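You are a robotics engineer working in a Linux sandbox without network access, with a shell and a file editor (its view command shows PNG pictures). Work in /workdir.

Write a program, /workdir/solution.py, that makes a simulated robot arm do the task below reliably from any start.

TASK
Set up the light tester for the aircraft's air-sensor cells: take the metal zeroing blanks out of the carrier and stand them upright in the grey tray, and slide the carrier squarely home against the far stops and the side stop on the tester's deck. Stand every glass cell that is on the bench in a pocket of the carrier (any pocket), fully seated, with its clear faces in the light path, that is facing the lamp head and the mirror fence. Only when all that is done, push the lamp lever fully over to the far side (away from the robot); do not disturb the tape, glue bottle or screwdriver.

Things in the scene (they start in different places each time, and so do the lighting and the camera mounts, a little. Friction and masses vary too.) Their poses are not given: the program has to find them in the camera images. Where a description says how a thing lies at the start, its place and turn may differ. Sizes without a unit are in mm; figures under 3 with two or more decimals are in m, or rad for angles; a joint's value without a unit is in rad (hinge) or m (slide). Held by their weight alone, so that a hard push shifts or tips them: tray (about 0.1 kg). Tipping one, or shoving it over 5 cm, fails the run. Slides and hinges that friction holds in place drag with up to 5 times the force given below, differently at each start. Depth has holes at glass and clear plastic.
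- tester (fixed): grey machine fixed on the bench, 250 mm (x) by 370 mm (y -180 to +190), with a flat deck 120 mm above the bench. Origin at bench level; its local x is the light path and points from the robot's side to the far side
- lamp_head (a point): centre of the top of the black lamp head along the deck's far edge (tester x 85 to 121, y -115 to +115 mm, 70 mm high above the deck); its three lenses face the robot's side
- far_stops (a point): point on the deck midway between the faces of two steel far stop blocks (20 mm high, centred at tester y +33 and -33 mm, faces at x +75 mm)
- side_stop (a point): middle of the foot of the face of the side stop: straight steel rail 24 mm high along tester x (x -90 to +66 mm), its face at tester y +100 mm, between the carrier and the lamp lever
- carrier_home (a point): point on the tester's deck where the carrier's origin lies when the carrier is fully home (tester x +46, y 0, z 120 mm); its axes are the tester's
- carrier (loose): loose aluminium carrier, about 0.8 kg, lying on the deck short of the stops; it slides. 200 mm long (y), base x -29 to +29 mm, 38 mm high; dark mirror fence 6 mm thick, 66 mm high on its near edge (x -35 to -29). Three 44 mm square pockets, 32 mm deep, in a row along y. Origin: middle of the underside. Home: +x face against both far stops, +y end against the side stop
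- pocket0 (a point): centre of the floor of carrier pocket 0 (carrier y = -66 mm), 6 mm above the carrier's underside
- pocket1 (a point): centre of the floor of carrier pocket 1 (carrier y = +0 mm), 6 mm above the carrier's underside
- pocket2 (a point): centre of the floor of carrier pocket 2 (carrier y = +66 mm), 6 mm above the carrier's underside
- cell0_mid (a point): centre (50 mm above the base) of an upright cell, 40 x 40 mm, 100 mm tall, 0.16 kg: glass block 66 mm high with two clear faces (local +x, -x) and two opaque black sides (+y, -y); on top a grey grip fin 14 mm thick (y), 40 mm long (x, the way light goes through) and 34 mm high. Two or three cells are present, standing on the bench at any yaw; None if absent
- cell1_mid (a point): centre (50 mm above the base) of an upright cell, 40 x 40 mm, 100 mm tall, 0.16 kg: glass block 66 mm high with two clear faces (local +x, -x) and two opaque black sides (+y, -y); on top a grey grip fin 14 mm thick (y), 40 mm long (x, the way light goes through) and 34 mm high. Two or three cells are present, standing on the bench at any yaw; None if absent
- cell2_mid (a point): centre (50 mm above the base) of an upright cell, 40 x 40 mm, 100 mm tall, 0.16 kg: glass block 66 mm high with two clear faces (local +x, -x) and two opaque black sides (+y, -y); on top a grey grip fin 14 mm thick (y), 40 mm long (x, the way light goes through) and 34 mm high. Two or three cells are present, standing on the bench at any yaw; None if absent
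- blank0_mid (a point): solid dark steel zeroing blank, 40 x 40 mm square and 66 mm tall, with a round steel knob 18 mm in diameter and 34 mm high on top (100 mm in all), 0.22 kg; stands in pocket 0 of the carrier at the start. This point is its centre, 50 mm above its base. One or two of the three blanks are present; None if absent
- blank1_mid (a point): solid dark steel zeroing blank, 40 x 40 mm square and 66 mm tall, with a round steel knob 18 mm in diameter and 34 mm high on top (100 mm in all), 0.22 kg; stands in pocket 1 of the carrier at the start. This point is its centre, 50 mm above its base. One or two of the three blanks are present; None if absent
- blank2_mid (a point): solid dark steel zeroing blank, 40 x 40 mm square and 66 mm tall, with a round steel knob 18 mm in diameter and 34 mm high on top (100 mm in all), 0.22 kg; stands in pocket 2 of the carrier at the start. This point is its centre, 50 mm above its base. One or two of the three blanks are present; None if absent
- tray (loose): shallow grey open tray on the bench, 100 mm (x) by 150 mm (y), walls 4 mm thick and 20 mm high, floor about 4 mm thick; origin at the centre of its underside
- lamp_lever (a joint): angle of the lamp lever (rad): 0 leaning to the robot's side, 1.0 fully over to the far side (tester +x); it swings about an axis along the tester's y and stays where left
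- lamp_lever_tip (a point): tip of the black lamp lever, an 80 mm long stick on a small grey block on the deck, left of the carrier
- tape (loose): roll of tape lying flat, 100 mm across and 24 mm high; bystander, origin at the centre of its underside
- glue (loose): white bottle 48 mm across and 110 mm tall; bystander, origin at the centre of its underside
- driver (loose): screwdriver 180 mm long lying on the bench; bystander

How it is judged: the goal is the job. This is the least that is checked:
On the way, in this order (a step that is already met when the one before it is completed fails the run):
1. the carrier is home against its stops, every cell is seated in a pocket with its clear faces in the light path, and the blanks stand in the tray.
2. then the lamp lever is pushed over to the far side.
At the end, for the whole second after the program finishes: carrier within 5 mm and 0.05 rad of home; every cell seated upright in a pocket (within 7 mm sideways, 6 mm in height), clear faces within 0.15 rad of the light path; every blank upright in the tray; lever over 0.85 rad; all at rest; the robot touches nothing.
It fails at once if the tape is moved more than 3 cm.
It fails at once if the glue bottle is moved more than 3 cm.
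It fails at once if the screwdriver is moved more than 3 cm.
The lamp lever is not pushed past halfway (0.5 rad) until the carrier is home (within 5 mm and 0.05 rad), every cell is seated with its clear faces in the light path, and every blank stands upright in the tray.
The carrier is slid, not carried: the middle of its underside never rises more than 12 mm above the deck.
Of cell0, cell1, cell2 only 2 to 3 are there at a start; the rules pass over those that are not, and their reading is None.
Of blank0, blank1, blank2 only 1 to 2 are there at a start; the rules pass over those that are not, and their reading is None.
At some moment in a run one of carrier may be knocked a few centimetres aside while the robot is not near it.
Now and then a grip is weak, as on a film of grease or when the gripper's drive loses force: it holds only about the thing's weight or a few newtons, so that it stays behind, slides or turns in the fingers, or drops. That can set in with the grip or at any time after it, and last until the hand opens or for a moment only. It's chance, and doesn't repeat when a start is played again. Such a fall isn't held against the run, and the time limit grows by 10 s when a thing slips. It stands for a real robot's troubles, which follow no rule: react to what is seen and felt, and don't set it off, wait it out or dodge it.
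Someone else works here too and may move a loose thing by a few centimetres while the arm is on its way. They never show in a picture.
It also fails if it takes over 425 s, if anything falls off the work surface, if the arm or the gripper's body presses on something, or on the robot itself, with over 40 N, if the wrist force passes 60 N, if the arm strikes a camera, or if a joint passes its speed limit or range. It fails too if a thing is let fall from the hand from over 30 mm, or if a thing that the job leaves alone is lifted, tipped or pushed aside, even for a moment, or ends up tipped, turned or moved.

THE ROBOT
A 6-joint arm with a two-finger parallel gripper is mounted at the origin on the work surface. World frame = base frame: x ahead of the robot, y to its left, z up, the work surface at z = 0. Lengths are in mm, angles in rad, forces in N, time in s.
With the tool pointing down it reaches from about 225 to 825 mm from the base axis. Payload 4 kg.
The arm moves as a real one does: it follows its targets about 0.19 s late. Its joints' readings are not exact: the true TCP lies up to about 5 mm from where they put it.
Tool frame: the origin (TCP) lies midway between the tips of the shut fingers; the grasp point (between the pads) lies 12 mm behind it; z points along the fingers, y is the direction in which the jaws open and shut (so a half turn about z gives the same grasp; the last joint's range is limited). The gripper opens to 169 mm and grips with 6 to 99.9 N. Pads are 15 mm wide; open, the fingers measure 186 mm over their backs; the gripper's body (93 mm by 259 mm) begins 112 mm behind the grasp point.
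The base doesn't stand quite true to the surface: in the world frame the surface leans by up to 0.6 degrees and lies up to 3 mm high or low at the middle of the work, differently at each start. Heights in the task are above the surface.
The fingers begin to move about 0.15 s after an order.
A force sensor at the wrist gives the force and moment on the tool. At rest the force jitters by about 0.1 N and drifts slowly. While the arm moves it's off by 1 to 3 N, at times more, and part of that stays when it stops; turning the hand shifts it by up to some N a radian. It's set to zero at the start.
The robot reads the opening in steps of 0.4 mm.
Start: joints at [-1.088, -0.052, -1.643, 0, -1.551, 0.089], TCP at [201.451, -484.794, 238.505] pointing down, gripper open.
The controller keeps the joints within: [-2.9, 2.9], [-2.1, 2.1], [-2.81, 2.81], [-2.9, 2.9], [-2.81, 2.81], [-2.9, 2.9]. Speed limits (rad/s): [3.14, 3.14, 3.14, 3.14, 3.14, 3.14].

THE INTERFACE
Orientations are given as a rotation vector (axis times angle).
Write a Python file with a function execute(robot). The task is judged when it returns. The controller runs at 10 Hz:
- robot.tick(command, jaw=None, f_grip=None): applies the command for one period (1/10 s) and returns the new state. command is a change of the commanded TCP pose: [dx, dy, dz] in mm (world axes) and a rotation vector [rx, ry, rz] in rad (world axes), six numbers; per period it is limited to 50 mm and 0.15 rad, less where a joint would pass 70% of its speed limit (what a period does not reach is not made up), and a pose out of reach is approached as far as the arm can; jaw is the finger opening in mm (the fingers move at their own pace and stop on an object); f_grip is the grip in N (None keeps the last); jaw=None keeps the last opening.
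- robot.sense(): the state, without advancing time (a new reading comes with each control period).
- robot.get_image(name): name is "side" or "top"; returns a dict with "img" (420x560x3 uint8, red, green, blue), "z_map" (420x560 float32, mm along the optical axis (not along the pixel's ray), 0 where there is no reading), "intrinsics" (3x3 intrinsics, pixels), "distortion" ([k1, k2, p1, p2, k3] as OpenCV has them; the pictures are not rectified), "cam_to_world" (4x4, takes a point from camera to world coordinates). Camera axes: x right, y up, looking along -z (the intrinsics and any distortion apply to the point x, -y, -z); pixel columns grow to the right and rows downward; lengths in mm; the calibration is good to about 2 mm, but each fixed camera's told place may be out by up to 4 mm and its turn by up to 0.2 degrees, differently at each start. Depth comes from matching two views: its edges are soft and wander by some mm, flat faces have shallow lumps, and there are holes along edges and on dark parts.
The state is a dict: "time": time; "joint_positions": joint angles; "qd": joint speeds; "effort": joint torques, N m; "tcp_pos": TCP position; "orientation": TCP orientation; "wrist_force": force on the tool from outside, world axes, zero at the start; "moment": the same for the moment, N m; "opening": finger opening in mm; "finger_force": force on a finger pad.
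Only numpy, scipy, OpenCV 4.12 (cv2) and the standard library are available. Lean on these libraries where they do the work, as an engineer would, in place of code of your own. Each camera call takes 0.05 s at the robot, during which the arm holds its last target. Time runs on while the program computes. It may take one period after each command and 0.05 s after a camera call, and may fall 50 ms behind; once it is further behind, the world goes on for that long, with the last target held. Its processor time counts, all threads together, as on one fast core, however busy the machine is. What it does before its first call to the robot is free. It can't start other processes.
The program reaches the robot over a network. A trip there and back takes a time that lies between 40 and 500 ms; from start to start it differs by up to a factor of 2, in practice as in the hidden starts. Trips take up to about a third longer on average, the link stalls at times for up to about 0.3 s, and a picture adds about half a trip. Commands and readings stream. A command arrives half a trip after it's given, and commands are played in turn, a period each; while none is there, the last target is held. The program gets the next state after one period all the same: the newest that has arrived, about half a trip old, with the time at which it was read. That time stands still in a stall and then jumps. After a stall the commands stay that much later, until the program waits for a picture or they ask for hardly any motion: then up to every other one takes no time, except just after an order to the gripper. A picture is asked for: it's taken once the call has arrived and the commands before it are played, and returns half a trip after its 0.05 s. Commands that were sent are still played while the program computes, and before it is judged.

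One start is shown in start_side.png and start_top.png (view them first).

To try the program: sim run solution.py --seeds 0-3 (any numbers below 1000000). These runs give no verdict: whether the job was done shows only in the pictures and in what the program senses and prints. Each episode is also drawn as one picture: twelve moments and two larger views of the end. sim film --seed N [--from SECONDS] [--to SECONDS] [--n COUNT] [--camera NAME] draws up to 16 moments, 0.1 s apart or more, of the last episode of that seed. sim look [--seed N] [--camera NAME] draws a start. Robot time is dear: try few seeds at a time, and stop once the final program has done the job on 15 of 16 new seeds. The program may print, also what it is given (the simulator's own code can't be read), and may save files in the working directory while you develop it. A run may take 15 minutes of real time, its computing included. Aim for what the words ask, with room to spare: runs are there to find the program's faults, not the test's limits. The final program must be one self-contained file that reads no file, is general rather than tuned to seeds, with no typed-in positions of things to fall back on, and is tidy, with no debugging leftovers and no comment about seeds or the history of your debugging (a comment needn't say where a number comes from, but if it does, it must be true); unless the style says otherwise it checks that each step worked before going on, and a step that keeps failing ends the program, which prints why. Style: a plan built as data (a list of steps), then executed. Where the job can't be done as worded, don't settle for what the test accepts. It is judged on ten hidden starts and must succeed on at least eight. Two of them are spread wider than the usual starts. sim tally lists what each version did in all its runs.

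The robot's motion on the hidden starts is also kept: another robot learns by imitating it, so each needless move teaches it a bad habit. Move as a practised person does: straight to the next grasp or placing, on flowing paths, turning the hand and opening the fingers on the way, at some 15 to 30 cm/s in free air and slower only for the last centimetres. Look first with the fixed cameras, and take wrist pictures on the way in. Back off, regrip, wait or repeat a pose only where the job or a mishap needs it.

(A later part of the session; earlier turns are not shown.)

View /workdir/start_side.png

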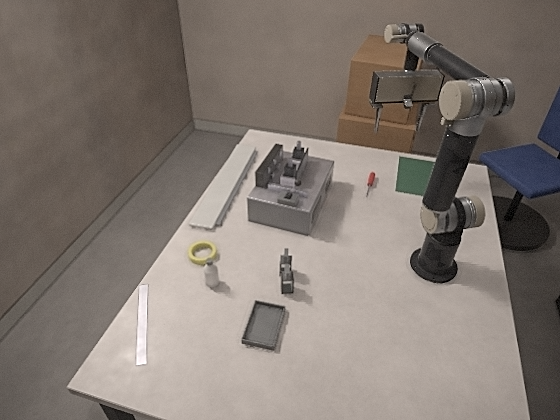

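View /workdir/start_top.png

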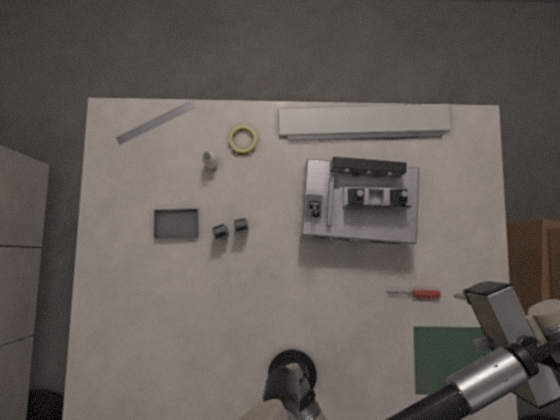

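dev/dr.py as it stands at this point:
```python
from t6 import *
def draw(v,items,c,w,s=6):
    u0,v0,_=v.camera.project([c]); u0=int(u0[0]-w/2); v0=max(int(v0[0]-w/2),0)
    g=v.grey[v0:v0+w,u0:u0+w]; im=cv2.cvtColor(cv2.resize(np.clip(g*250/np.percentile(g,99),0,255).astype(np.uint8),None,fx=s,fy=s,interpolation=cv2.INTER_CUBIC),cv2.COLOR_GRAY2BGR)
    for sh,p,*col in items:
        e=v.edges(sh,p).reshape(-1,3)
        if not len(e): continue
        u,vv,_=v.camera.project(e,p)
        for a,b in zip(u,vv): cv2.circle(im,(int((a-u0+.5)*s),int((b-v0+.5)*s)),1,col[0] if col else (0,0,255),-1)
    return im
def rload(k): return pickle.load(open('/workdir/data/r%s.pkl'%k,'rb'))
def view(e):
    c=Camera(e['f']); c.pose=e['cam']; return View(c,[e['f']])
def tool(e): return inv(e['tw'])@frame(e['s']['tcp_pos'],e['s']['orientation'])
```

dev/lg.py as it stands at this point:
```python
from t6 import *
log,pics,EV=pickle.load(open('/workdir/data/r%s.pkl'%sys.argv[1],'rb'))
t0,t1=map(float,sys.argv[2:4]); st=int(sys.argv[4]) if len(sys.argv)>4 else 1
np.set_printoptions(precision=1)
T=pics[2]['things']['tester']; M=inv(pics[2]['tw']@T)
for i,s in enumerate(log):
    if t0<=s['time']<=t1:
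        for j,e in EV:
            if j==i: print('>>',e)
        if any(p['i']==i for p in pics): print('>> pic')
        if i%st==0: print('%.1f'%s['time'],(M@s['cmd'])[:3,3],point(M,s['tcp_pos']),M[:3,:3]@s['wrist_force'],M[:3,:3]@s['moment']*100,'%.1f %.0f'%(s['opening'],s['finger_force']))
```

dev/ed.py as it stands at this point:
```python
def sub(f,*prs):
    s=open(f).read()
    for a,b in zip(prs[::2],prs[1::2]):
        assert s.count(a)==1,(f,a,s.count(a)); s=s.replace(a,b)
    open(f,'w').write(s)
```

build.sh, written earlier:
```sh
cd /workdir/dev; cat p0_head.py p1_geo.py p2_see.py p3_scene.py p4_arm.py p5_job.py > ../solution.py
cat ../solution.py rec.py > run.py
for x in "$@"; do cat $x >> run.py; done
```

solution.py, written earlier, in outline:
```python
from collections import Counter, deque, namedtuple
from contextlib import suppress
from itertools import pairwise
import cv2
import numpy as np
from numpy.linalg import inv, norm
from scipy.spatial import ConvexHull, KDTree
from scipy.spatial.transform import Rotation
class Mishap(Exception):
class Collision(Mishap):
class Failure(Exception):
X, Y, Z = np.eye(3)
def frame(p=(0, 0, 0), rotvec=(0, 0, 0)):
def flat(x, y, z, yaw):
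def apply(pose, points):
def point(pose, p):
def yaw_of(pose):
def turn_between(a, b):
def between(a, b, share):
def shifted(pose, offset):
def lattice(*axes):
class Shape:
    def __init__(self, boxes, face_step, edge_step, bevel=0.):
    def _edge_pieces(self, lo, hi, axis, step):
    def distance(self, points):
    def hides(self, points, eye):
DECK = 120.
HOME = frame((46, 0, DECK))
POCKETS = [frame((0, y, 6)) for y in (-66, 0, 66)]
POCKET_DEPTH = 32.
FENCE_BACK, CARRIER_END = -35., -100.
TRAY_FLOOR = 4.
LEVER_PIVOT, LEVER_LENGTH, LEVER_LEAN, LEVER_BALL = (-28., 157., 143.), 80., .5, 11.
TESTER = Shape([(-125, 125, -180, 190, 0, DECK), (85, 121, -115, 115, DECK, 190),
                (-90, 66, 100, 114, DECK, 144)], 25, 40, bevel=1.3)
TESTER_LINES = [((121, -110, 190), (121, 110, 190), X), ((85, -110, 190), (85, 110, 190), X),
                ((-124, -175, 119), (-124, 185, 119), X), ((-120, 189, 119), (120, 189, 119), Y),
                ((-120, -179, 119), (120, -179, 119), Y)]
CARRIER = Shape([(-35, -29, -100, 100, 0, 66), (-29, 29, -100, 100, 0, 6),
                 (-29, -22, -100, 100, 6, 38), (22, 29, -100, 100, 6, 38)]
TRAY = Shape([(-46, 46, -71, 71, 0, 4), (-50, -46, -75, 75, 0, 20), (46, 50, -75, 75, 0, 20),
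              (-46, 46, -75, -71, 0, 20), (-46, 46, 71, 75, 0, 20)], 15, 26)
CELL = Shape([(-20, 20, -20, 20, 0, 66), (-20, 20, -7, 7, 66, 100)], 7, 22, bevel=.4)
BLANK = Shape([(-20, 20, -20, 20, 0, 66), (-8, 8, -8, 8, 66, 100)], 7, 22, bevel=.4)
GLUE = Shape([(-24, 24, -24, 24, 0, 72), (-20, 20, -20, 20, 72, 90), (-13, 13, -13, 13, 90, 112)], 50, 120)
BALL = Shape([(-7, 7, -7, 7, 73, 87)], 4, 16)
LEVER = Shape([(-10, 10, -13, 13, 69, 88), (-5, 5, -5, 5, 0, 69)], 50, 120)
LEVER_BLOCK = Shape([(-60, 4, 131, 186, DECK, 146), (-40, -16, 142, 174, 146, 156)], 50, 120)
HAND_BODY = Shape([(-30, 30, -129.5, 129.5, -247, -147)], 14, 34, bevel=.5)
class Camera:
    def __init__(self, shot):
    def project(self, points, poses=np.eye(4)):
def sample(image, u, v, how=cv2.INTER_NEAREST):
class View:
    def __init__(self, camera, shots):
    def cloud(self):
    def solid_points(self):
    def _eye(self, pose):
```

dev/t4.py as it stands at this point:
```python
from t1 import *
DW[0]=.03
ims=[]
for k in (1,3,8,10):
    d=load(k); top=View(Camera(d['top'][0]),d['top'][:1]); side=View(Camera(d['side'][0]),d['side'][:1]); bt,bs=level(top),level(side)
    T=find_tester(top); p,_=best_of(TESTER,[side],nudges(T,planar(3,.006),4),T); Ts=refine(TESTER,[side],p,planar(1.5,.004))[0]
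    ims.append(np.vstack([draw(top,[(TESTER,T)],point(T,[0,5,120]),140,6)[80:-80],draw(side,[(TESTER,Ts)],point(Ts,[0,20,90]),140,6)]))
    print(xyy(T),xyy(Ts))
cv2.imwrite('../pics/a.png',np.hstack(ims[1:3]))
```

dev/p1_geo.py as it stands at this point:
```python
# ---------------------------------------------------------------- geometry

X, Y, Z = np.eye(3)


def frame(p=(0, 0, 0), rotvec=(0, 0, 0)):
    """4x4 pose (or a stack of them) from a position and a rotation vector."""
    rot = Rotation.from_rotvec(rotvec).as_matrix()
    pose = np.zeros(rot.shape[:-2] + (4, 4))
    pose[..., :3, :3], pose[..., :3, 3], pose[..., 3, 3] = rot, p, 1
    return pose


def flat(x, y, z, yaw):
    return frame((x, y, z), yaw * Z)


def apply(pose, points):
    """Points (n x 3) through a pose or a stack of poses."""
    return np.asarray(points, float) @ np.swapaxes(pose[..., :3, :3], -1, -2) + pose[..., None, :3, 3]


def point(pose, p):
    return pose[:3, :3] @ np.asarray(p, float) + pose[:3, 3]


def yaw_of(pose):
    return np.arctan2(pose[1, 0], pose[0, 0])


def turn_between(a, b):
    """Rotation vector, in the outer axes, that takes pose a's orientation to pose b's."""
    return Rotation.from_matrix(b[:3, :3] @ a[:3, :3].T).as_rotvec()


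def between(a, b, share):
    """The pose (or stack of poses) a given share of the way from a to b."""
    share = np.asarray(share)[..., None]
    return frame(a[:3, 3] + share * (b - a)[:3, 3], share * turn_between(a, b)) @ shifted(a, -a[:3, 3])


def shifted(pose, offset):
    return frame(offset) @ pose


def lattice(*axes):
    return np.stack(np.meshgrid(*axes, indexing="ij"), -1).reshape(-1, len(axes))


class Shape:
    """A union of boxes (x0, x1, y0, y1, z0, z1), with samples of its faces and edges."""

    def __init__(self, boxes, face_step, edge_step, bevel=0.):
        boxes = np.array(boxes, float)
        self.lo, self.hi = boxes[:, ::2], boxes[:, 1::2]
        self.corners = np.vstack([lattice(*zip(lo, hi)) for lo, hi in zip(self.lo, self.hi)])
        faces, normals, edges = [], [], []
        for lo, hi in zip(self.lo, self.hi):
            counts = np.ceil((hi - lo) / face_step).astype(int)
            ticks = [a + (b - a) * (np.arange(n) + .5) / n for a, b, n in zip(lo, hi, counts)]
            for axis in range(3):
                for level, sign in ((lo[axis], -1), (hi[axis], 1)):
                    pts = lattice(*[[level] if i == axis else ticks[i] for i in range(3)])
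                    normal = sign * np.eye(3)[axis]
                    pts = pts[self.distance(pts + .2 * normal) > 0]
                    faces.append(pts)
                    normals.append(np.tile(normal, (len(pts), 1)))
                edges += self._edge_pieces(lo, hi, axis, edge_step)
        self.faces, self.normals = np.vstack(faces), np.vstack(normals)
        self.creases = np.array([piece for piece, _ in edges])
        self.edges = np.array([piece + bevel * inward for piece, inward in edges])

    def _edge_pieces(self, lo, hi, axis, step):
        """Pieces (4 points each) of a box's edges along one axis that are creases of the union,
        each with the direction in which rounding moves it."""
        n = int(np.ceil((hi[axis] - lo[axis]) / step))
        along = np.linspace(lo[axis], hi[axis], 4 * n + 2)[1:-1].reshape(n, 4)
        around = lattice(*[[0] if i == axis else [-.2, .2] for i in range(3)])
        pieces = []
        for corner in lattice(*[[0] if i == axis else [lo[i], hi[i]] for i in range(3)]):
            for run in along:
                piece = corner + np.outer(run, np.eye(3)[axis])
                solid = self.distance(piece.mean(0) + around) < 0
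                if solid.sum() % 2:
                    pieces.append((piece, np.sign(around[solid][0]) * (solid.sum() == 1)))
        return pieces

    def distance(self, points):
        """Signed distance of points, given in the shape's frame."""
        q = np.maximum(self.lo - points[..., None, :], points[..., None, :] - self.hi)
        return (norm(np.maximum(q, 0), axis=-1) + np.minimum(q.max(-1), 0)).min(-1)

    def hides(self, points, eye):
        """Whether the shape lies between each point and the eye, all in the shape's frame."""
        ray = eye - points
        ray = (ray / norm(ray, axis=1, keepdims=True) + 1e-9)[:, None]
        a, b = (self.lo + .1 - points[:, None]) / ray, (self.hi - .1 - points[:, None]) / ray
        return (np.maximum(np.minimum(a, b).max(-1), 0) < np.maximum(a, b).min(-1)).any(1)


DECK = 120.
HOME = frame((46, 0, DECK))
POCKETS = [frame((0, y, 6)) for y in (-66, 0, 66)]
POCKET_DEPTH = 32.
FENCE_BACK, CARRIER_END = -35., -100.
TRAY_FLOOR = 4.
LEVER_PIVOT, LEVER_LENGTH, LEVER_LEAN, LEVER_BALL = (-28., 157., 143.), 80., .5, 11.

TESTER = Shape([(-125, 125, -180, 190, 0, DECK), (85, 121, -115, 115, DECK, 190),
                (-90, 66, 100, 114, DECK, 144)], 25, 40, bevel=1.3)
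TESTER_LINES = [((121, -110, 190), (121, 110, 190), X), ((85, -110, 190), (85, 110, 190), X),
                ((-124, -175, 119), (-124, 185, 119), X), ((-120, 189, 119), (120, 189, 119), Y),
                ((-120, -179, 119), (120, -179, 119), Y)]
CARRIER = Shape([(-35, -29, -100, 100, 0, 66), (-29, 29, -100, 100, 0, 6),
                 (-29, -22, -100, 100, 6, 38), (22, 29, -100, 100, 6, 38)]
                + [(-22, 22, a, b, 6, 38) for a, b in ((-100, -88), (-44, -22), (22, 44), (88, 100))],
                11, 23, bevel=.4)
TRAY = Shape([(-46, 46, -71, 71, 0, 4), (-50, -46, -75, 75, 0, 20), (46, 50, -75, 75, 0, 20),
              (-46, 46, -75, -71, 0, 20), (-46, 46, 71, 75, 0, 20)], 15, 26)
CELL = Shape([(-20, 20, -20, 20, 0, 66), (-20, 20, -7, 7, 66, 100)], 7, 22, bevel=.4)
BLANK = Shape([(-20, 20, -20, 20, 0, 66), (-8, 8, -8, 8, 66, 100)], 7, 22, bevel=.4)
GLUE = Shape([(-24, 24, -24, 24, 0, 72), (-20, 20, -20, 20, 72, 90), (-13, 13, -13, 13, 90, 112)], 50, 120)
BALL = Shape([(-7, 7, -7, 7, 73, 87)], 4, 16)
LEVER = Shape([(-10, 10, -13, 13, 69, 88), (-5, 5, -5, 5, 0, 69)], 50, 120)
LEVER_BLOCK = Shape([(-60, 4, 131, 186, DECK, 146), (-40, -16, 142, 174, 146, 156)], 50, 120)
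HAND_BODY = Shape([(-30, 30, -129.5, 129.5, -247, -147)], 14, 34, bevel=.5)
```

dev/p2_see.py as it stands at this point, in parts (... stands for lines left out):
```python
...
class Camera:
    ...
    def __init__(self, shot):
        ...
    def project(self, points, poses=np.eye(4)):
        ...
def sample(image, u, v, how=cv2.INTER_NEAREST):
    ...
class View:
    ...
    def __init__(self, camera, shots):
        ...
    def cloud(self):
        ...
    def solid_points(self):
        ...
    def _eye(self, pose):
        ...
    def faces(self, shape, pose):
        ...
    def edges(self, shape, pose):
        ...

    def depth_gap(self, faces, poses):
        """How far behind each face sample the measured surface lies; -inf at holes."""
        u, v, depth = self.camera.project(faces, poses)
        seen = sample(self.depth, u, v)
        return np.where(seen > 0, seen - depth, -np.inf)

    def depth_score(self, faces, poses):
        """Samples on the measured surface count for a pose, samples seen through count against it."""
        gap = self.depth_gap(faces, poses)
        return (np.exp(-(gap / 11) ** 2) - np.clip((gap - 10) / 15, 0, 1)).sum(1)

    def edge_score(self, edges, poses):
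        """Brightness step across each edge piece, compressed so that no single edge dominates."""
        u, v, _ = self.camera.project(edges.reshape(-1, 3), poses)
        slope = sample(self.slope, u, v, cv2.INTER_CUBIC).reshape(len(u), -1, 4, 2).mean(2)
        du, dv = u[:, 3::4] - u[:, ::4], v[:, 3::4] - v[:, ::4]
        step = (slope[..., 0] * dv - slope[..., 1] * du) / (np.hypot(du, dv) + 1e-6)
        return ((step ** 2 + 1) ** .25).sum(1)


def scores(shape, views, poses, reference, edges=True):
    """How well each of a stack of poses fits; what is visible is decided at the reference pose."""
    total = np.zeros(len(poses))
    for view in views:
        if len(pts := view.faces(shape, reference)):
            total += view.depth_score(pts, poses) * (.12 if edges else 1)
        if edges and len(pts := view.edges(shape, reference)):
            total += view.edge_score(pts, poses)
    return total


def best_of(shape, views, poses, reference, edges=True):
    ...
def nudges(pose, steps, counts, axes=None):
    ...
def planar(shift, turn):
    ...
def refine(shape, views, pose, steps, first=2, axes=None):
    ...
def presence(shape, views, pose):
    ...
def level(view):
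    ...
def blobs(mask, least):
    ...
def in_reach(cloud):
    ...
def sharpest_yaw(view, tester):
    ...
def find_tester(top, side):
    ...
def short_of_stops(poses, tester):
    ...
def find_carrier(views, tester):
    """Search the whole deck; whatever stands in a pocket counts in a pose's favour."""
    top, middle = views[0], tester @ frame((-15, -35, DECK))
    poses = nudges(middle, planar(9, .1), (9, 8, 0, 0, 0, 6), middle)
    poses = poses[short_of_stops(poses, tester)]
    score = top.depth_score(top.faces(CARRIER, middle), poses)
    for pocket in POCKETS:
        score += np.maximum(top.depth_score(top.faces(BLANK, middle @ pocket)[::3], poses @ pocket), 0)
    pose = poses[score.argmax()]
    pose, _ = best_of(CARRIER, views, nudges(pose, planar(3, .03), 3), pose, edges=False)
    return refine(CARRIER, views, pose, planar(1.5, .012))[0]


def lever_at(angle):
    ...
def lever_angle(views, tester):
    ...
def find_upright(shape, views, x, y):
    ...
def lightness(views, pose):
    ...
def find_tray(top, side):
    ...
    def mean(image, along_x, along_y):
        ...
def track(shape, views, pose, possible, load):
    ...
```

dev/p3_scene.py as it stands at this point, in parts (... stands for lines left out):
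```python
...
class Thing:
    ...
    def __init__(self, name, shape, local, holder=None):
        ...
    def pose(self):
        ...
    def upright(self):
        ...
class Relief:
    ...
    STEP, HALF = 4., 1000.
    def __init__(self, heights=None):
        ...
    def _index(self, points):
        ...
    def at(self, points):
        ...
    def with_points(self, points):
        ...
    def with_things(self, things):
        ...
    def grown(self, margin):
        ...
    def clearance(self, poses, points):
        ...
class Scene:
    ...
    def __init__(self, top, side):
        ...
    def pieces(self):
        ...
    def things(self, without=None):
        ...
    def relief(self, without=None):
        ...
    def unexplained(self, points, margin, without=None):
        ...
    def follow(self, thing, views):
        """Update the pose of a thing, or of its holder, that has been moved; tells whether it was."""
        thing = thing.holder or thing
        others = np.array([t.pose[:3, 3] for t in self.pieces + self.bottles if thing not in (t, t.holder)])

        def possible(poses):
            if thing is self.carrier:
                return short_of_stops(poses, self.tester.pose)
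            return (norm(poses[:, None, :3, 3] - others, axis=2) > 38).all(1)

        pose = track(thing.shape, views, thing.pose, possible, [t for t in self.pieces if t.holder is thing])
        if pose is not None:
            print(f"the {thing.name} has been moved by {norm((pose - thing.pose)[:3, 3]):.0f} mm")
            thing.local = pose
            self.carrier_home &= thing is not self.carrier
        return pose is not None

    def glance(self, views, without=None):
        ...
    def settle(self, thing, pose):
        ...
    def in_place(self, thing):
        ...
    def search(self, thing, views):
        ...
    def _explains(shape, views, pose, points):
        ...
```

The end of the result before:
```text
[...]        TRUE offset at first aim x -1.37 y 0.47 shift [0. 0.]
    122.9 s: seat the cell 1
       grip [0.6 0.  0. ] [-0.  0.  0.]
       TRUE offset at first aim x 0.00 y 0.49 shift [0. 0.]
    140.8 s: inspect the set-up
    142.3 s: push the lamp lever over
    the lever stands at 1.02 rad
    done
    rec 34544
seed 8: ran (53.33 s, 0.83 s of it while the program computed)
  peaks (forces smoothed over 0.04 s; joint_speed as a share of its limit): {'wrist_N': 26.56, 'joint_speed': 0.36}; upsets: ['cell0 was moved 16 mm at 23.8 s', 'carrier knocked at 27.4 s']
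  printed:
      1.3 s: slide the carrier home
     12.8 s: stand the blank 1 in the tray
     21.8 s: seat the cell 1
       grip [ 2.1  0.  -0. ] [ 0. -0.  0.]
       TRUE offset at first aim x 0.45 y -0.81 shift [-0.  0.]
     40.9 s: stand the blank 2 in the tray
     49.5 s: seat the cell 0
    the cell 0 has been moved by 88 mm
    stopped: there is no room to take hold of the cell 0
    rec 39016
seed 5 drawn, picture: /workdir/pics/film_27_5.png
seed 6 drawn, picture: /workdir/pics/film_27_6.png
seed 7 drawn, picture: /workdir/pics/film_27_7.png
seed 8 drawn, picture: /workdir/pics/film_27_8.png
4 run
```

```bash
cd /workdir/dev; cat > hv3.py <<'E'
from dr import *
ims=[]
for a in sys.argv[1:]:
    k,t,name,cam=a.split(':'); name=name.replace('_',' '); log,pics,EV=rload(k); n=min((i for i,p in enumerate(pics) if i>1 and p['name']==cam),key=lambda i:abs(pics[i]['s']['time']-float(t))); e=pics[n]; v=view(e)
    S={'car':CARRIER,'cel':CELL,'tra':TRAY,'bla':BLANK}[name[:3]]; nx=pics[min(n+2,len(pics)-1)]; I=inv(e['things']['tester'])
    print(a,e['s']['time'],xyy(I@e['things'][name]),xyy(I@nx['things'][name]),presence(S,[v],e['things'][name]))
    ims.append(draw(v,[(S,e['things'][name],(0,255,0)),(S,nx['things'][name])],e['things'][name][:3,3]+[0,0,50],100,6))
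while len(ims)%3: ims.append(ims[0]*0)
cv2.imwrite('../pics/a.png',np.vstack([np.hstack(ims[i:i+3]) for i in range(0,len(ims),3)]))
E
python3 hv3.py 34544:26:carrier:side 34544:26:carrier:top 34544:35:carrier:side 34544:35:carrier:top 34544:72:carrier:side 39016:52:cell_0:side 39016:46:cell_0:side 39016:26:cell_0:side 40113:92:tray:top; python3 lg.py 34544 28.5 33 1
```

View /workdir/pics/a.png

```text
34544:26:carrier:side 26.5917 (46 0 0.00) (21 -2 -0.06) (np.float64(0.23735408560311283), np.float64(0.2918287937743191))
34544:26:carrier:top 27.025 (21 -2 -0.06) (24 -15 -0.04) (np.float64(0.15254237288135594), np.float64(0.059322033898305086))
34544:35:carrier:side 35.5917 (21 -2 -0.06) (24 -15 -0.04) (np.float64(0.46303501945525294), np.float64(0.09727626459143969))
34544:35:carrier:top 36.05 (24 -15 -0.04) (24 -15 -0.04) (np.float64(0.0423728813559322), np.float64(0.09322033898305085))
34544:72:carrier:side 72.0083 (24 -15 -0.04) (46 0 0.00) (np.float64(0.40234375), np.float64(0.0625))
39016:52:cell_0:side 51.7917 (164 232 1.90) (164 232 1.90) (np.float64(0.2), np.float64(0.3619047619047619))
39016:46:cell_0:side 47.1583 (164 232 1.90) (164 232 1.90) (np.float64(0.18095238095238095), np.float64(0.45714285714285713))
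39016:26:cell_0:side 24.1583 (164 232 1.90) (164 232 1.90) (np.float64(0.17142857142857143), np.float64(0.0))
40113:92:tray:top 92.375 (-213 670 -0.02) (-222 669 -0.01) (np.float64(0.5084745762711864), np.float64(0.01694915254237288))
28.5 [ 23.3  -8.  257.6] [ 23.9  -8.2 296.7] [-1.5  0.7 -1.6] [-0.7  2.3  2.2] 13.6 40
28.6 [ 23.3  -8.  251.1] [ 23.7  -8.4 280. ] [-1.8  0.9 -3.2] [-0.3  2.4  1.2] 13.6 40
28.7 [ 23.3  -8.  245.2] [ 23.6  -8.5 268.4] [-1.4  0.6 -2.8] [-0.2  3.4  0.9] 13.6 40
28.8 [ 23.3  -8.  240.5] [ 23.7  -8.5 258.9] [-0.7  0.9 -2.1] [0.4 2.9 2.3] 13.6 40
28.9 [ 23.3  -8.  238.2] [ 23.8  -8.5 251.1] [-0.9  0.2 -1.7] [-0.8  2.8  0.8] 13.6 40
29.0 [ 23.3  -8.  237.8] [ 23.8  -8.3 245.8] [-1.1  0.3 -1.9] [-1.   2.   1.8] 13.6 40
29.1 [ 23.3  -8.  237.8] [ 23.8  -8.1 241.5] [-1.1  0.5 -1.7] [0.5 3.2 1.3] 13.6 40
29.2 [ 23.3  -8.  236.9] [ 23.8  -8.  239.2] [-1.3  0.6 -1.8] [1.  2.7 2.1] 13.6 40
29.3 [ 23.3  -8.  236. ] [ 23.9  -8.  238.2] [-1.2  0.4 -1.4] [0.6 3.2 1.2] 13.6 40
29.4 [ 23.3  -8.  235.1] [ 23.9  -8.  237.5] [-1.1  0.7 -1.4] [-1.3  3.6  1.4] 13.6 40
29.5 [ 23.3  -8.  234.2] [ 23.9  -8.  236.7] [-1.   0.6 -1.4] [0.6 2.9 0.3] 13.6 40
29.6 [ 23.3  -8.  233.3] [ 23.9  -7.9 235.9] [-1.3  0.4 -1.3] [-0.   3.1  1.7] 13.6 40
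29.7 [ 23.3  -8.  233.3] [ 23.9  -7.9 235. ] [-1.1  0.3 -1.6] [0.4 4.  1.3] 13.6 40
29.8 [ 23.3  -8.  232.9] [ 23.8  -8.  234.1] [-1.5  0.5 -1.5] [-0.3  3.8  0.8] 13.6 40
29.9 [ 23.3  -8.  232. ] [ 23.8  -8.  233.6] [-1.6  0.7 -0.3] [3.3 9.1 0.6] 13.6 40
30.0 [ 23.3  -8.  231.1] [ 23.9  -8.  233.6] [-1.6  0.5  1.7] [ 3.5 15.   1.1] 13.6 40
30.1 [ 23.3  -8.  230.6] [ 24.   -8.  233.3] [-2.   0.8  3.3] [ 6.9 21.8  2.7] 13.6 40
30.2 [ 23.3  -8.  230.6] [ 24.   -8.  232.5] [-2.   1.1  3.2] [ 6.3 21.6  1.2] 13.6 40
30.3 [ 23.3  -8.  230.6] [ 23.9  -8.  231.7] [-2.   0.8  3.1] [ 6.5 20.7  1.2] 13.6 40
30.4 [ 23.3  -8.  230.6] [ 23.9  -8.  231.1] [-2.1  0.7  3.2] [ 6.  21.5  1.9] 13.6 40
>> the cell 0 is on the pocket's rim
30.5 [ 23.3  -8.  230.6] [ 23.8  -8.  230.9] [-1.9  0.8  3.2] [ 5.4 21.7  0.5] 13.6 40
30.6 [ 23.3  -8.  230.8] [ 23.8  -8.  230.9] [-1.9  0.9  3.3] [ 6.1 21.8  1.1] 13.6 40
30.7 [ 23.3  -8.  231.9] [ 23.8  -8.  230.8] [-2.2  0.8  3.2] [ 5.7 21.2  1.8] 13.6 40
30.8 [ 23.3  -8.  234.6] [ 23.8  -8.  230.8] [-2.   0.8  3.1] [ 6.3 19.9  0.5] 13.6 40
30.9 [ 23.   -8.  237.4] [ 23.8  -8.  230.8] [-2.   0.8  3.1] [ 5.8 21.9  1.9] 13.6 40
31.0 [ 22.3  -7.9 238.6] [ 23.4  -8.  230.6] [-1.3  0.5 -0.1] [0.4 5.5 1.9] 13.6 40
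31.1 [ 21.6  -7.9 238.7] [ 22.6  -7.9 232. ] [-1.1  0.3 -1.5] [-1.2  5.1  1.5] 13.6 40
31.2 [ 21.2  -7.9 238.8] [ 22.6  -7.9 234. ] [-1.1  0.4 -1.3] [0.7 1.6 0.8] 13.6 40
31.3 [ 21.1  -7.9 238.8] [ 22.4  -7.9 235.1] [-1.   0.3 -1.6] [-0.4  1.8  0.6] 13.6 40
31.4 [ 21.1  -7.9 238.8] [ 22.   -7.9 236.2] [-1.2  0.4 -1.4] [-0.8  2.9  1.1] 13.6 40
31.5 [ 21.1  -7.9 237.9] [ 21.8  -7.9 237.2] [-1.   0.4 -1.8] [-0.7  2.9  2.2] 13.6 40
31.6 [ 21.1  -7.9 237. ] [ 21.7  -7.8 237.7] [-1.1  0.2 -1.5] [0.4 2.9 2.1] 13.6 40
31.7 [ 21.1  -7.9 236.1] [ 21.7  -7.8 238.1] [-1.   0.5 -1.5] [-0.3  3.   1.4] 13.6 40
31.8 [ 21.1  -7.9 235.2] [ 21.7  -7.8 238.2] [-1.2  0.4 -1.7] [-1.1  2.   1.4] 13.6 40
31.9 [ 21.1  -7.9 234.3] [ 22.2  -7.9 238.3] [-0.9  0.5 -1.2] [-0.9  1.7  1.3] 13.6 40
32.0 [ 21.1  -7.9 233.4] [ 22.4  -7.9 237.3] [-1.2  0.4 -1.4] [-0.9  3.1  1.4] 13.6 40
32.1 [ 21.1  -7.9 233.3] [ 22.1  -7.9 235.9] [-1.1  0.4 -1.3] [-0.7  3.5  1. ] 13.6 40
32.2 [ 21.1  -7.9 233.3] [ 21.8  -7.9 234.5] [-1.1  0.5 -1.6] [-0.2  3.2  2.2] 13.6 40
32.3 [ 21.1  -7.9 232.9] [ 21.7  -7.9 233.8] [-1.3  0.6 -1.4] [0.  2.1 1.9] 13.6 40
32.4 [ 21.1  -7.9 232. ] [ 21.7  -7.9 233.4] [-1.1  0.5 -1.5] [0.3 3.1 2. ] 13.6 40
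32.5 [ 21.1  -7.9 231.1] [ 21.7  -7.9 233.1] [-1.3  0.6 -1.6] [0.2 4.1 1.6] 13.6 40
32.6 [ 21.1  -7.9 230.4] [ 21.7  -7.9 232.6] [-1.3  0.3 -1.4] [-0.3  2.7  1.1] 13.6 40
32.7 [ 21.1  -7.9 230.1] [ 21.6  -7.9 231.8] [-1.2  0.6 -1.6] [0.5 2.7 0.8] 13.6 40
32.8 [ 21.1  -7.9 229.6] [ 21.6  -7.9 231.1] [-1.1  0.4 -1.7] [-0.7  3.6  1.4] 13.6 40
32.9 [ 21.1  -7.9 229.3] [ 21.6  -7.8 230.5] [-1.2  0.5 -0.9] [0.8 6.  1.9] 13.6 40
```

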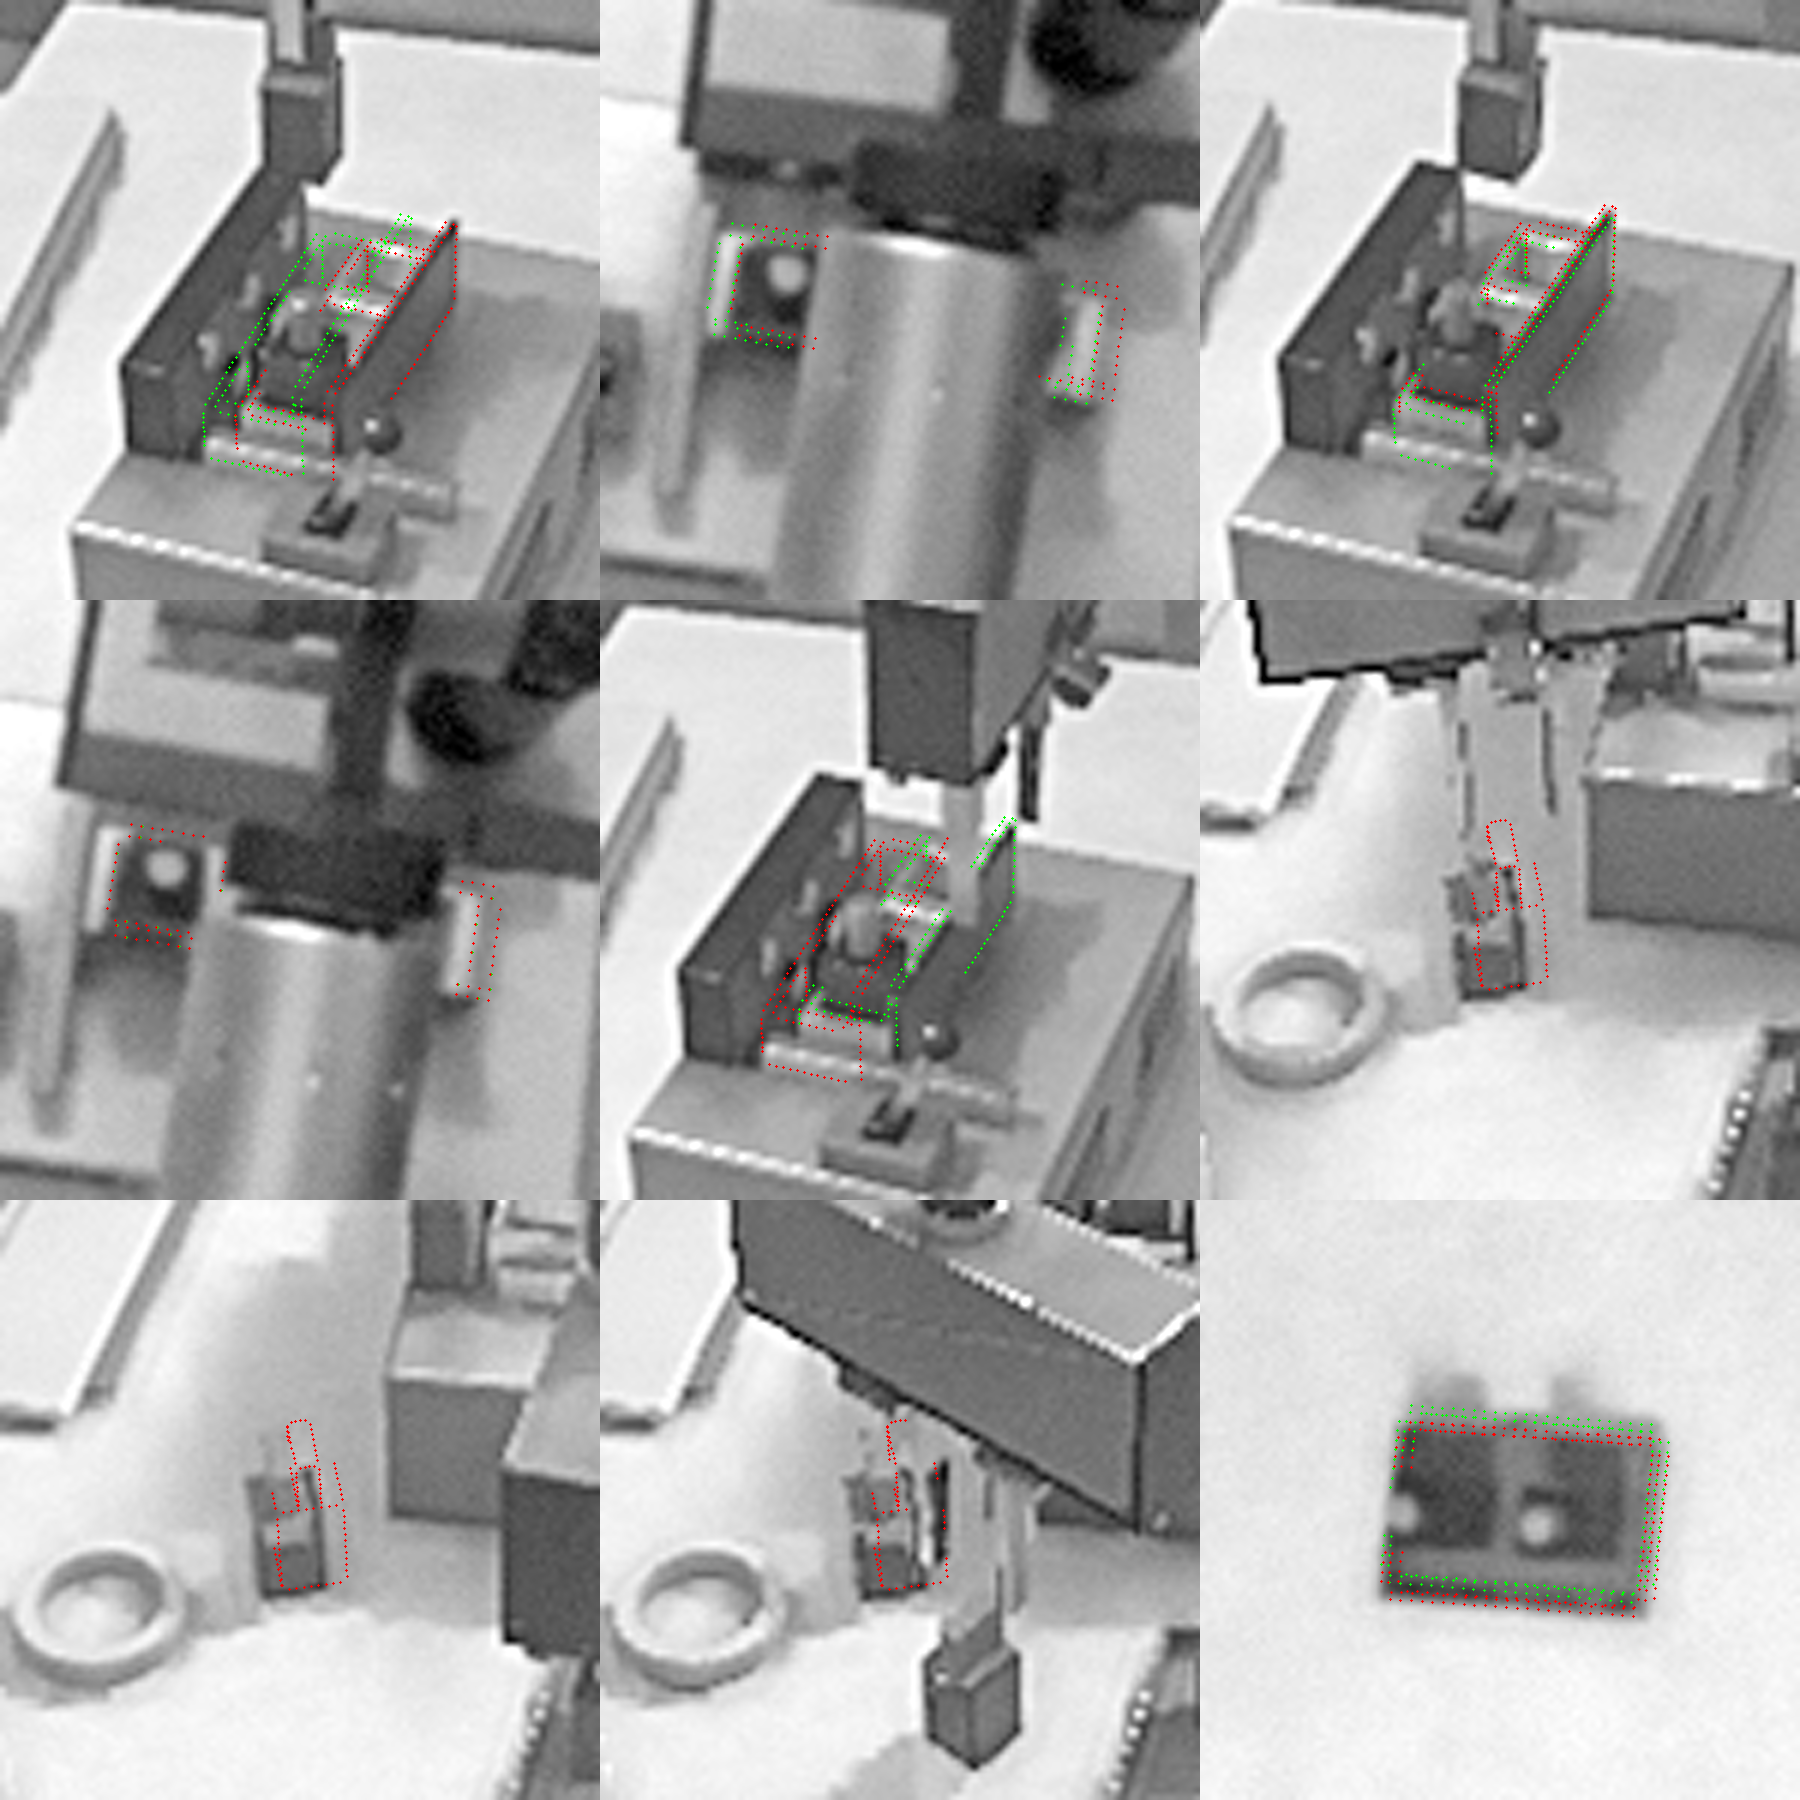

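```bash
cd /workdir/dev; python3 - <<'E'
from ed import sub
sub('p1_geo.py','''def __init__(self, boxes, face_step, edge_step, bevel=0.):
        boxes''','''def __init__(self, boxes, face_step, edge_step, bevel=0., glass=lambda pts: np.zeros(len(pts), bool)):
        self.glass = glass
        boxes''','(-20, 20, -7, 7, 66, 100)], 7, 22, bevel=.4)','(-20, 20, -7, 7, 66, 100)], 7, 22, bevel=.4,\n             glass=lambda pts: (abs(pts[:, 0]) == 20) & (pts[:, 2] < 66))')
s=open('p2_see.py').read()
a,b=s.index('    def depth_score'),s.index('    def edge_score')
s=s[:a]+'''    def depth_score(self, shape, faces, poses):
        """Samples on the measured surface, or on a hole if of glass, count for a pose; those seen through against."""
        gap = self.depth_gap(faces, poses)
        holes = np.isinf(gap) & shape.glass(faces)
        return (np.exp(-(gap / PAR['sig']) ** 2) + holes - PAR['neg']*np.clip((gap - 10) / 15, 0, 1)).sum(1)

'''+s[b:]
a=s.index('def track')
s=s[:a]+'''def track(thing, views, possible, load):
    """A thing's new pose if it has clearly been slid aside (by up to 6 cm), else None.

    `possible` picks the poses it could have; `load` lists the cells and blanks that move with it.
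    """
    shape, pose = thing.shape, thing.pose

    def load_score(poses):
        return sum(PAR['load'] * scores(t.shape, views, poses @ t.local, t.pose, edges=False) for t in load)

    def polished(start, first):
        fit, score = refine(shape, views, start, planar(1.3, turn / 4), first)
        return score + (DEPTH_WEIGHT[0] * load_score(fit[None])[0] if load else 0), fit

    turn = 6 / norm(shape.corners[:, :2], axis=1).max()
    poses = nudges(pose, planar(5, turn), (12, 12, 0, 0, 0, min(4, int(.7 / turn))))
    poses = poses[norm((poses - pose)[:, :3, 3], axis=1) <= 60]
    poses = poses[possible(poses)]
    score = scores(shape, views, poses, pose, edges=shape is TRAY) + load_score(poses)
    fits = []
    while len(poses) and len(fits) < PAR['K']:
        start = poses[score.argmax()]
        fits.append(polished(best_of(shape, views, nudges(start, planar(2.2, turn / 2.5), 2), start)[0], 1))
        apart = norm((poses - start)[:, :3, 3], axis=1) > 8
        poses, score = poses[apart], score[apart]
    stay, _ = polished(pose, 1)
    best, found = max(fits, key=lambda fit: fit[0], default=(0, pose))
    gone = norm(apply(found, shape.corners) - apply(pose, shape.corners), axis=1)
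    PAR['out'] = (best / stay, found)
    return found if best > PAR['gain'] * stay and max(gone.max() / 2, norm((found - pose)[:3, 3])) > 7 else None


PAR = dict(sig=11, neg=1, load=.4, K=3, gain=1.04, pw=.5)
DEPTH_WEIGHT = [.12]
'''
s=s.replace('view.depth_score(pts, poses) * (.12 if','view.depth_score(shape, pts, poses) * (DEPTH_WEIGHT[0] if').replace('top.depth_score(top.faces(CARRIER','top.depth_score(CARRIER, top.faces(CARRIER').replace('top.depth_score(top.faces(BLANK','top.depth_score(BLANK, top.faces(BLANK')
open('p2_see.py','w').write(s)
sub('p3_scene.py','''        others = np.array([t.pose[:3, 3] for t in self.pieces + self.bottles if thing not in (t, t.holder)])
''','','''            return (norm(poses[:, None, :3, 3] - others, axis=2) > 38).all(1)
''','''            if thing is self.tray:
                return np.ones(len(poses), bool)
            return self.relief(thing).grown(14).at(poses[:, :3, 3]) < thing.pose[2, 3] + 45
''','track(thing.shape, views, thing.pose, possible,','track(thing, views, possible,')
E
sh build.sh; cat > bt.py <<'E'
from dr import *
import solution as SO, glob, io, contextlib
from multiprocessing import Pool
cases=[]
rng=np.random.default_rng(0)
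for f in sorted(glob.glob('../data/r*.pkl')):
    k=f[-9:-4]; log,pics,EV=rload(k)
    S=Scene(*[View(Camera(p['f']),[p['f']]) for p in pics[:2]]); home=S.tester.pose@HOME; init={t.name:t.pose for t in S.things()}
    for n,e in enumerate(pics):
        if n<3 or e['name']!='side': continue
        nx=pics[min(n+1,len(pics)-1)]; V=[view(e)]; th=e['things']; H=tool(e)
        if nx['name']=='top' and nx['i']==e['i']: V2=V+[view(nx)]
        else: V2=None
        near=lambda p,r:norm((H-p)[:2,3])<r
        if near(home,120) and np.allclose(th['carrier'],home) and np.allclose(nx['things']['carrier'],home):
            cases.append((k,S,th,e['held'],'carrier',V,'car'))
            if V2: cases.append((k,S,th,e['held'],'carrier',V2,'car2'))
        for c in S.cells:
            if c.name in th and e['held'] is None and near(th[c.name],10) and np.allclose(th[c.name],init[c.name],atol=3) and np.allclose(nx['things'][c.name],th[c.name]) and presence(CELL,V,th[c.name])[1]<.25: cases.append((k,S,th,None,c.name,V,'cell'))
        if e['held'] and near(th['tray'],60): cases.append((k,S,th,e['held'],'tray',V,'tray'))
offs=rng.uniform(size=(len(cases),2,3))
def one(a):
    i,par,dw=a; SO.PAR.update(par); SO.DEPTH_WEIGHT[0]=dw
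    k,S,th,held,name,V,kind=cases[i]; out=[]
    for j in range(3):
        S.carrier.local=th['carrier']; S.tray.local=th['tray']
        for p in S.pieces:
            if p.name in th: S.settle(p,th[p.name] if p.name!=held else frame((0,900,0)))
        t=[x for x in S.things() if x.name==name][0]; truth=t.pose
        if j:
            u=offs[i,j-1]; ang=u[0]*6.28; t.local=truth@flat((20+25*u[1])*np.cos(ang),(20+25*u[1])*np.sin(ang),0,(u[2]-.5)*.3)
        with contextlib.redirect_stdout(io.StringIO()): m=S.follow(t,V)
        d=inv(truth)@t.pose; out.append((kind,j>0,d[0,3],d[1,3],yaw_of(d),SO.PAR['out'][0]))
    return out
if __name__=='__main__':
  base=dict(SO.PAR)
  with Pool(4) as P:
    for par,dw in eval(sys.argv[1]):
        R=[r for o in P.map(one,[(i,dict(base,**par),dw) for i in range(len(cases))]) for r in o]; print(par,dw)
        for kind in('car','car2','cell','tray'):
            a=np.array([r[2:] for r in R if r[0]==kind and r[1]]); b=np.array([r[2:] for r in R if r[0]==kind and not r[1]]); e=np.hypot(a[:,0],a[:,1]); g=e<6
            print('  %-5s n%d false %d (max %.2f) bad %d/%d'%(kind,len(b),(abs(b[:,:2]).sum(1)>0).sum(),b[:,3].max(),(~g).sum(),len(g)),'mean',a[g,:3].mean(0)*[1,1,100],'sd',a[g,:3].std(0)*[1,1,100],'min gain %.2f'%a[:,3].min())
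E
time OMP_NUM_THREADS=1 OPENBLAS_NUM_THREADS=1 python3 bt.py "[({},.12),({},.3),({},.6),({'sig':8},.3),({'sig':8,'load':.8},.6),({'neg':2},.3),({'sig':15},.6)]"
```

```text
{} 0.12
  car   n43 false 31 (max 1.07) bad 13/86 mean [ 1.25 -0.79  1.01] sd [1.86 2.46 2.4 ] min gain 1.26
  car2  n8 false 6 (max 1.03) bad 0/16 mean [ 0.57 -0.    0.69] sd [1.51 1.99 2.39] min gain 1.49
  cell  n23 false 19 (max 1.05) bad 0/46 mean [ 0.3  -0.3   0.34] sd [1.03 1.38 3.65] min gain 1.91
  tray  n14 false 9 (max 1.06) bad 0/28 mean [-0.71  0.13  0.02] sd [2.4  1.55 0.95] min gain 1.55
{} 0.3
  car   n43 false 32 (max 1.13) bad 13/86 mean [ 1.43 -0.39  1.02] sd [1.99 2.37 2.39] min gain 1.29
  car2  n8 false 6 (max 1.04) bad 1/16 mean [ 1.01 -0.27  1.17] sd [1.39 1.97 2.33] min gain 1.66
  cell  n23 false 19 (max 1.01) bad 0/46 mean [ 0.17 -0.52  0.53] sd [1.01 1.33 3.31] min gain 2.34
  tray  n14 false 9 (max 1.06) bad 1/28 mean [-0.63  0.04 -0.01] sd [2.42 1.42 1.06] min gain 1.56
{} 0.6
  car   n43 false 32 (max 1.25) bad 17/86 mean [ 1.46 -0.63  1.2 ] sd [1.73 2.5  2.5 ] min gain -18.29
  car2  n8 false 6 (max 1.11) bad 2/16 mean [ 0.95 -0.39  1.29] sd [1.84 1.96 2.44] min gain 1.78
  cell  n23 false 19 (max 1.04) bad 0/46 mean [ 0.11 -0.65  1.02] sd [1.23 1.49 3.91] min gain -82.84
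  tray  n14 false 9 (max 1.05) bad 1/28 mean [-0.76  0.15  0.04] sd [2.3  1.34 1.16] min gain 1.55
{'sig': 8} 0.3
  car   n43 false 32 (max 1.13) bad 17/86 mean [ 1.41 -0.88  0.96] sd [1.88 2.35 2.35] min gain 1.28
  car2  n8 false 6 (max 1.03) bad 1/16 mean [ 0.78 -0.27  1.  ] sd [1.66 1.97 2.29] min gain 1.64
  cell  n23 false 19 (max 1.02) bad 0/46 mean [ 0.14 -0.55  0.26] sd [1.02 1.3  3.71] min gain 2.37
  tray  n14 false 9 (max 1.06) bad 0/28 mean [-0.74  0.16  0.07] sd [2.44 1.52 1.1 ] min gain 1.56
{'sig': 8, 'load': 0.8} 0.6
  car   n43 false 32 (max 1.26) bad 18/86 mean [ 1.5  -1.12  1.1 ] sd [1.64 2.44 2.6 ] min gain -121.98
  car2  n8 false 6 (max 1.13) bad 1/16 mean [ 1.09 -0.6   1.44] sd [1.75 1.56 2.26] min gain 2.05
  cell  n23 false 19 (max 1.05) bad 0/46 mean [ 0.07 -0.75  0.68] sd [1.08 1.5  4.33] min gain -828.74
  tray  n14 false 9 (max 1.05) bad 1/28 mean [-0.77  0.15  0.05] sd [2.29 1.28 1.18] min gain 1.56
{'neg': 2} 0.3
  car   n43 false 32 (max 1.19) bad 16/86 mean [ 1.49 -0.66  1.45] sd [1.89 2.48 2.68] min gain -23.22
  car2  n8 false 6 (max 1.04) bad 1/16 mean [ 0.87 -0.3   0.96] sd [1.79 1.92 2.38] min gain 1.82
  cell  n23 false 19 (max 1.02) bad 0/46 mean [ 0.1  -0.63  0.67] sd [1.05 1.43 4.09] min gain -133.17
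  tray  n14 false 9 (max 1.05) bad 1/28 mean [-0.66  0.23  0.13] sd [2.17 1.49 1.22] min gain 1.56
{'sig': 15} 0.6
  car   n43 false 32 (max 1.21) bad 12/86 mean [ 1.56 -0.39  1.24] sd [1.71 2.63 2.63] min gain -43.21
  car2  n8 false 6 (max 1.11) bad 1/16 mean [ 1.19 -0.36  1.3 ] sd [1.48 1.96 2.6 ] min gain 1.74
  cell  n23 false 19 (max 1.02) bad 0/46 mean [ 0.05 -0.59  1.51] sd [1.35 1.41 4.28] min gain -184.09
  tray  n14 false 9 (max 1.05) bad 1/28 mean [-0.8   0.4   0.13] sd [1.99 1.34 1.25] min gain 1.54

real	0m38.575s
user	2m1.265s
sys	0m3.304s
```

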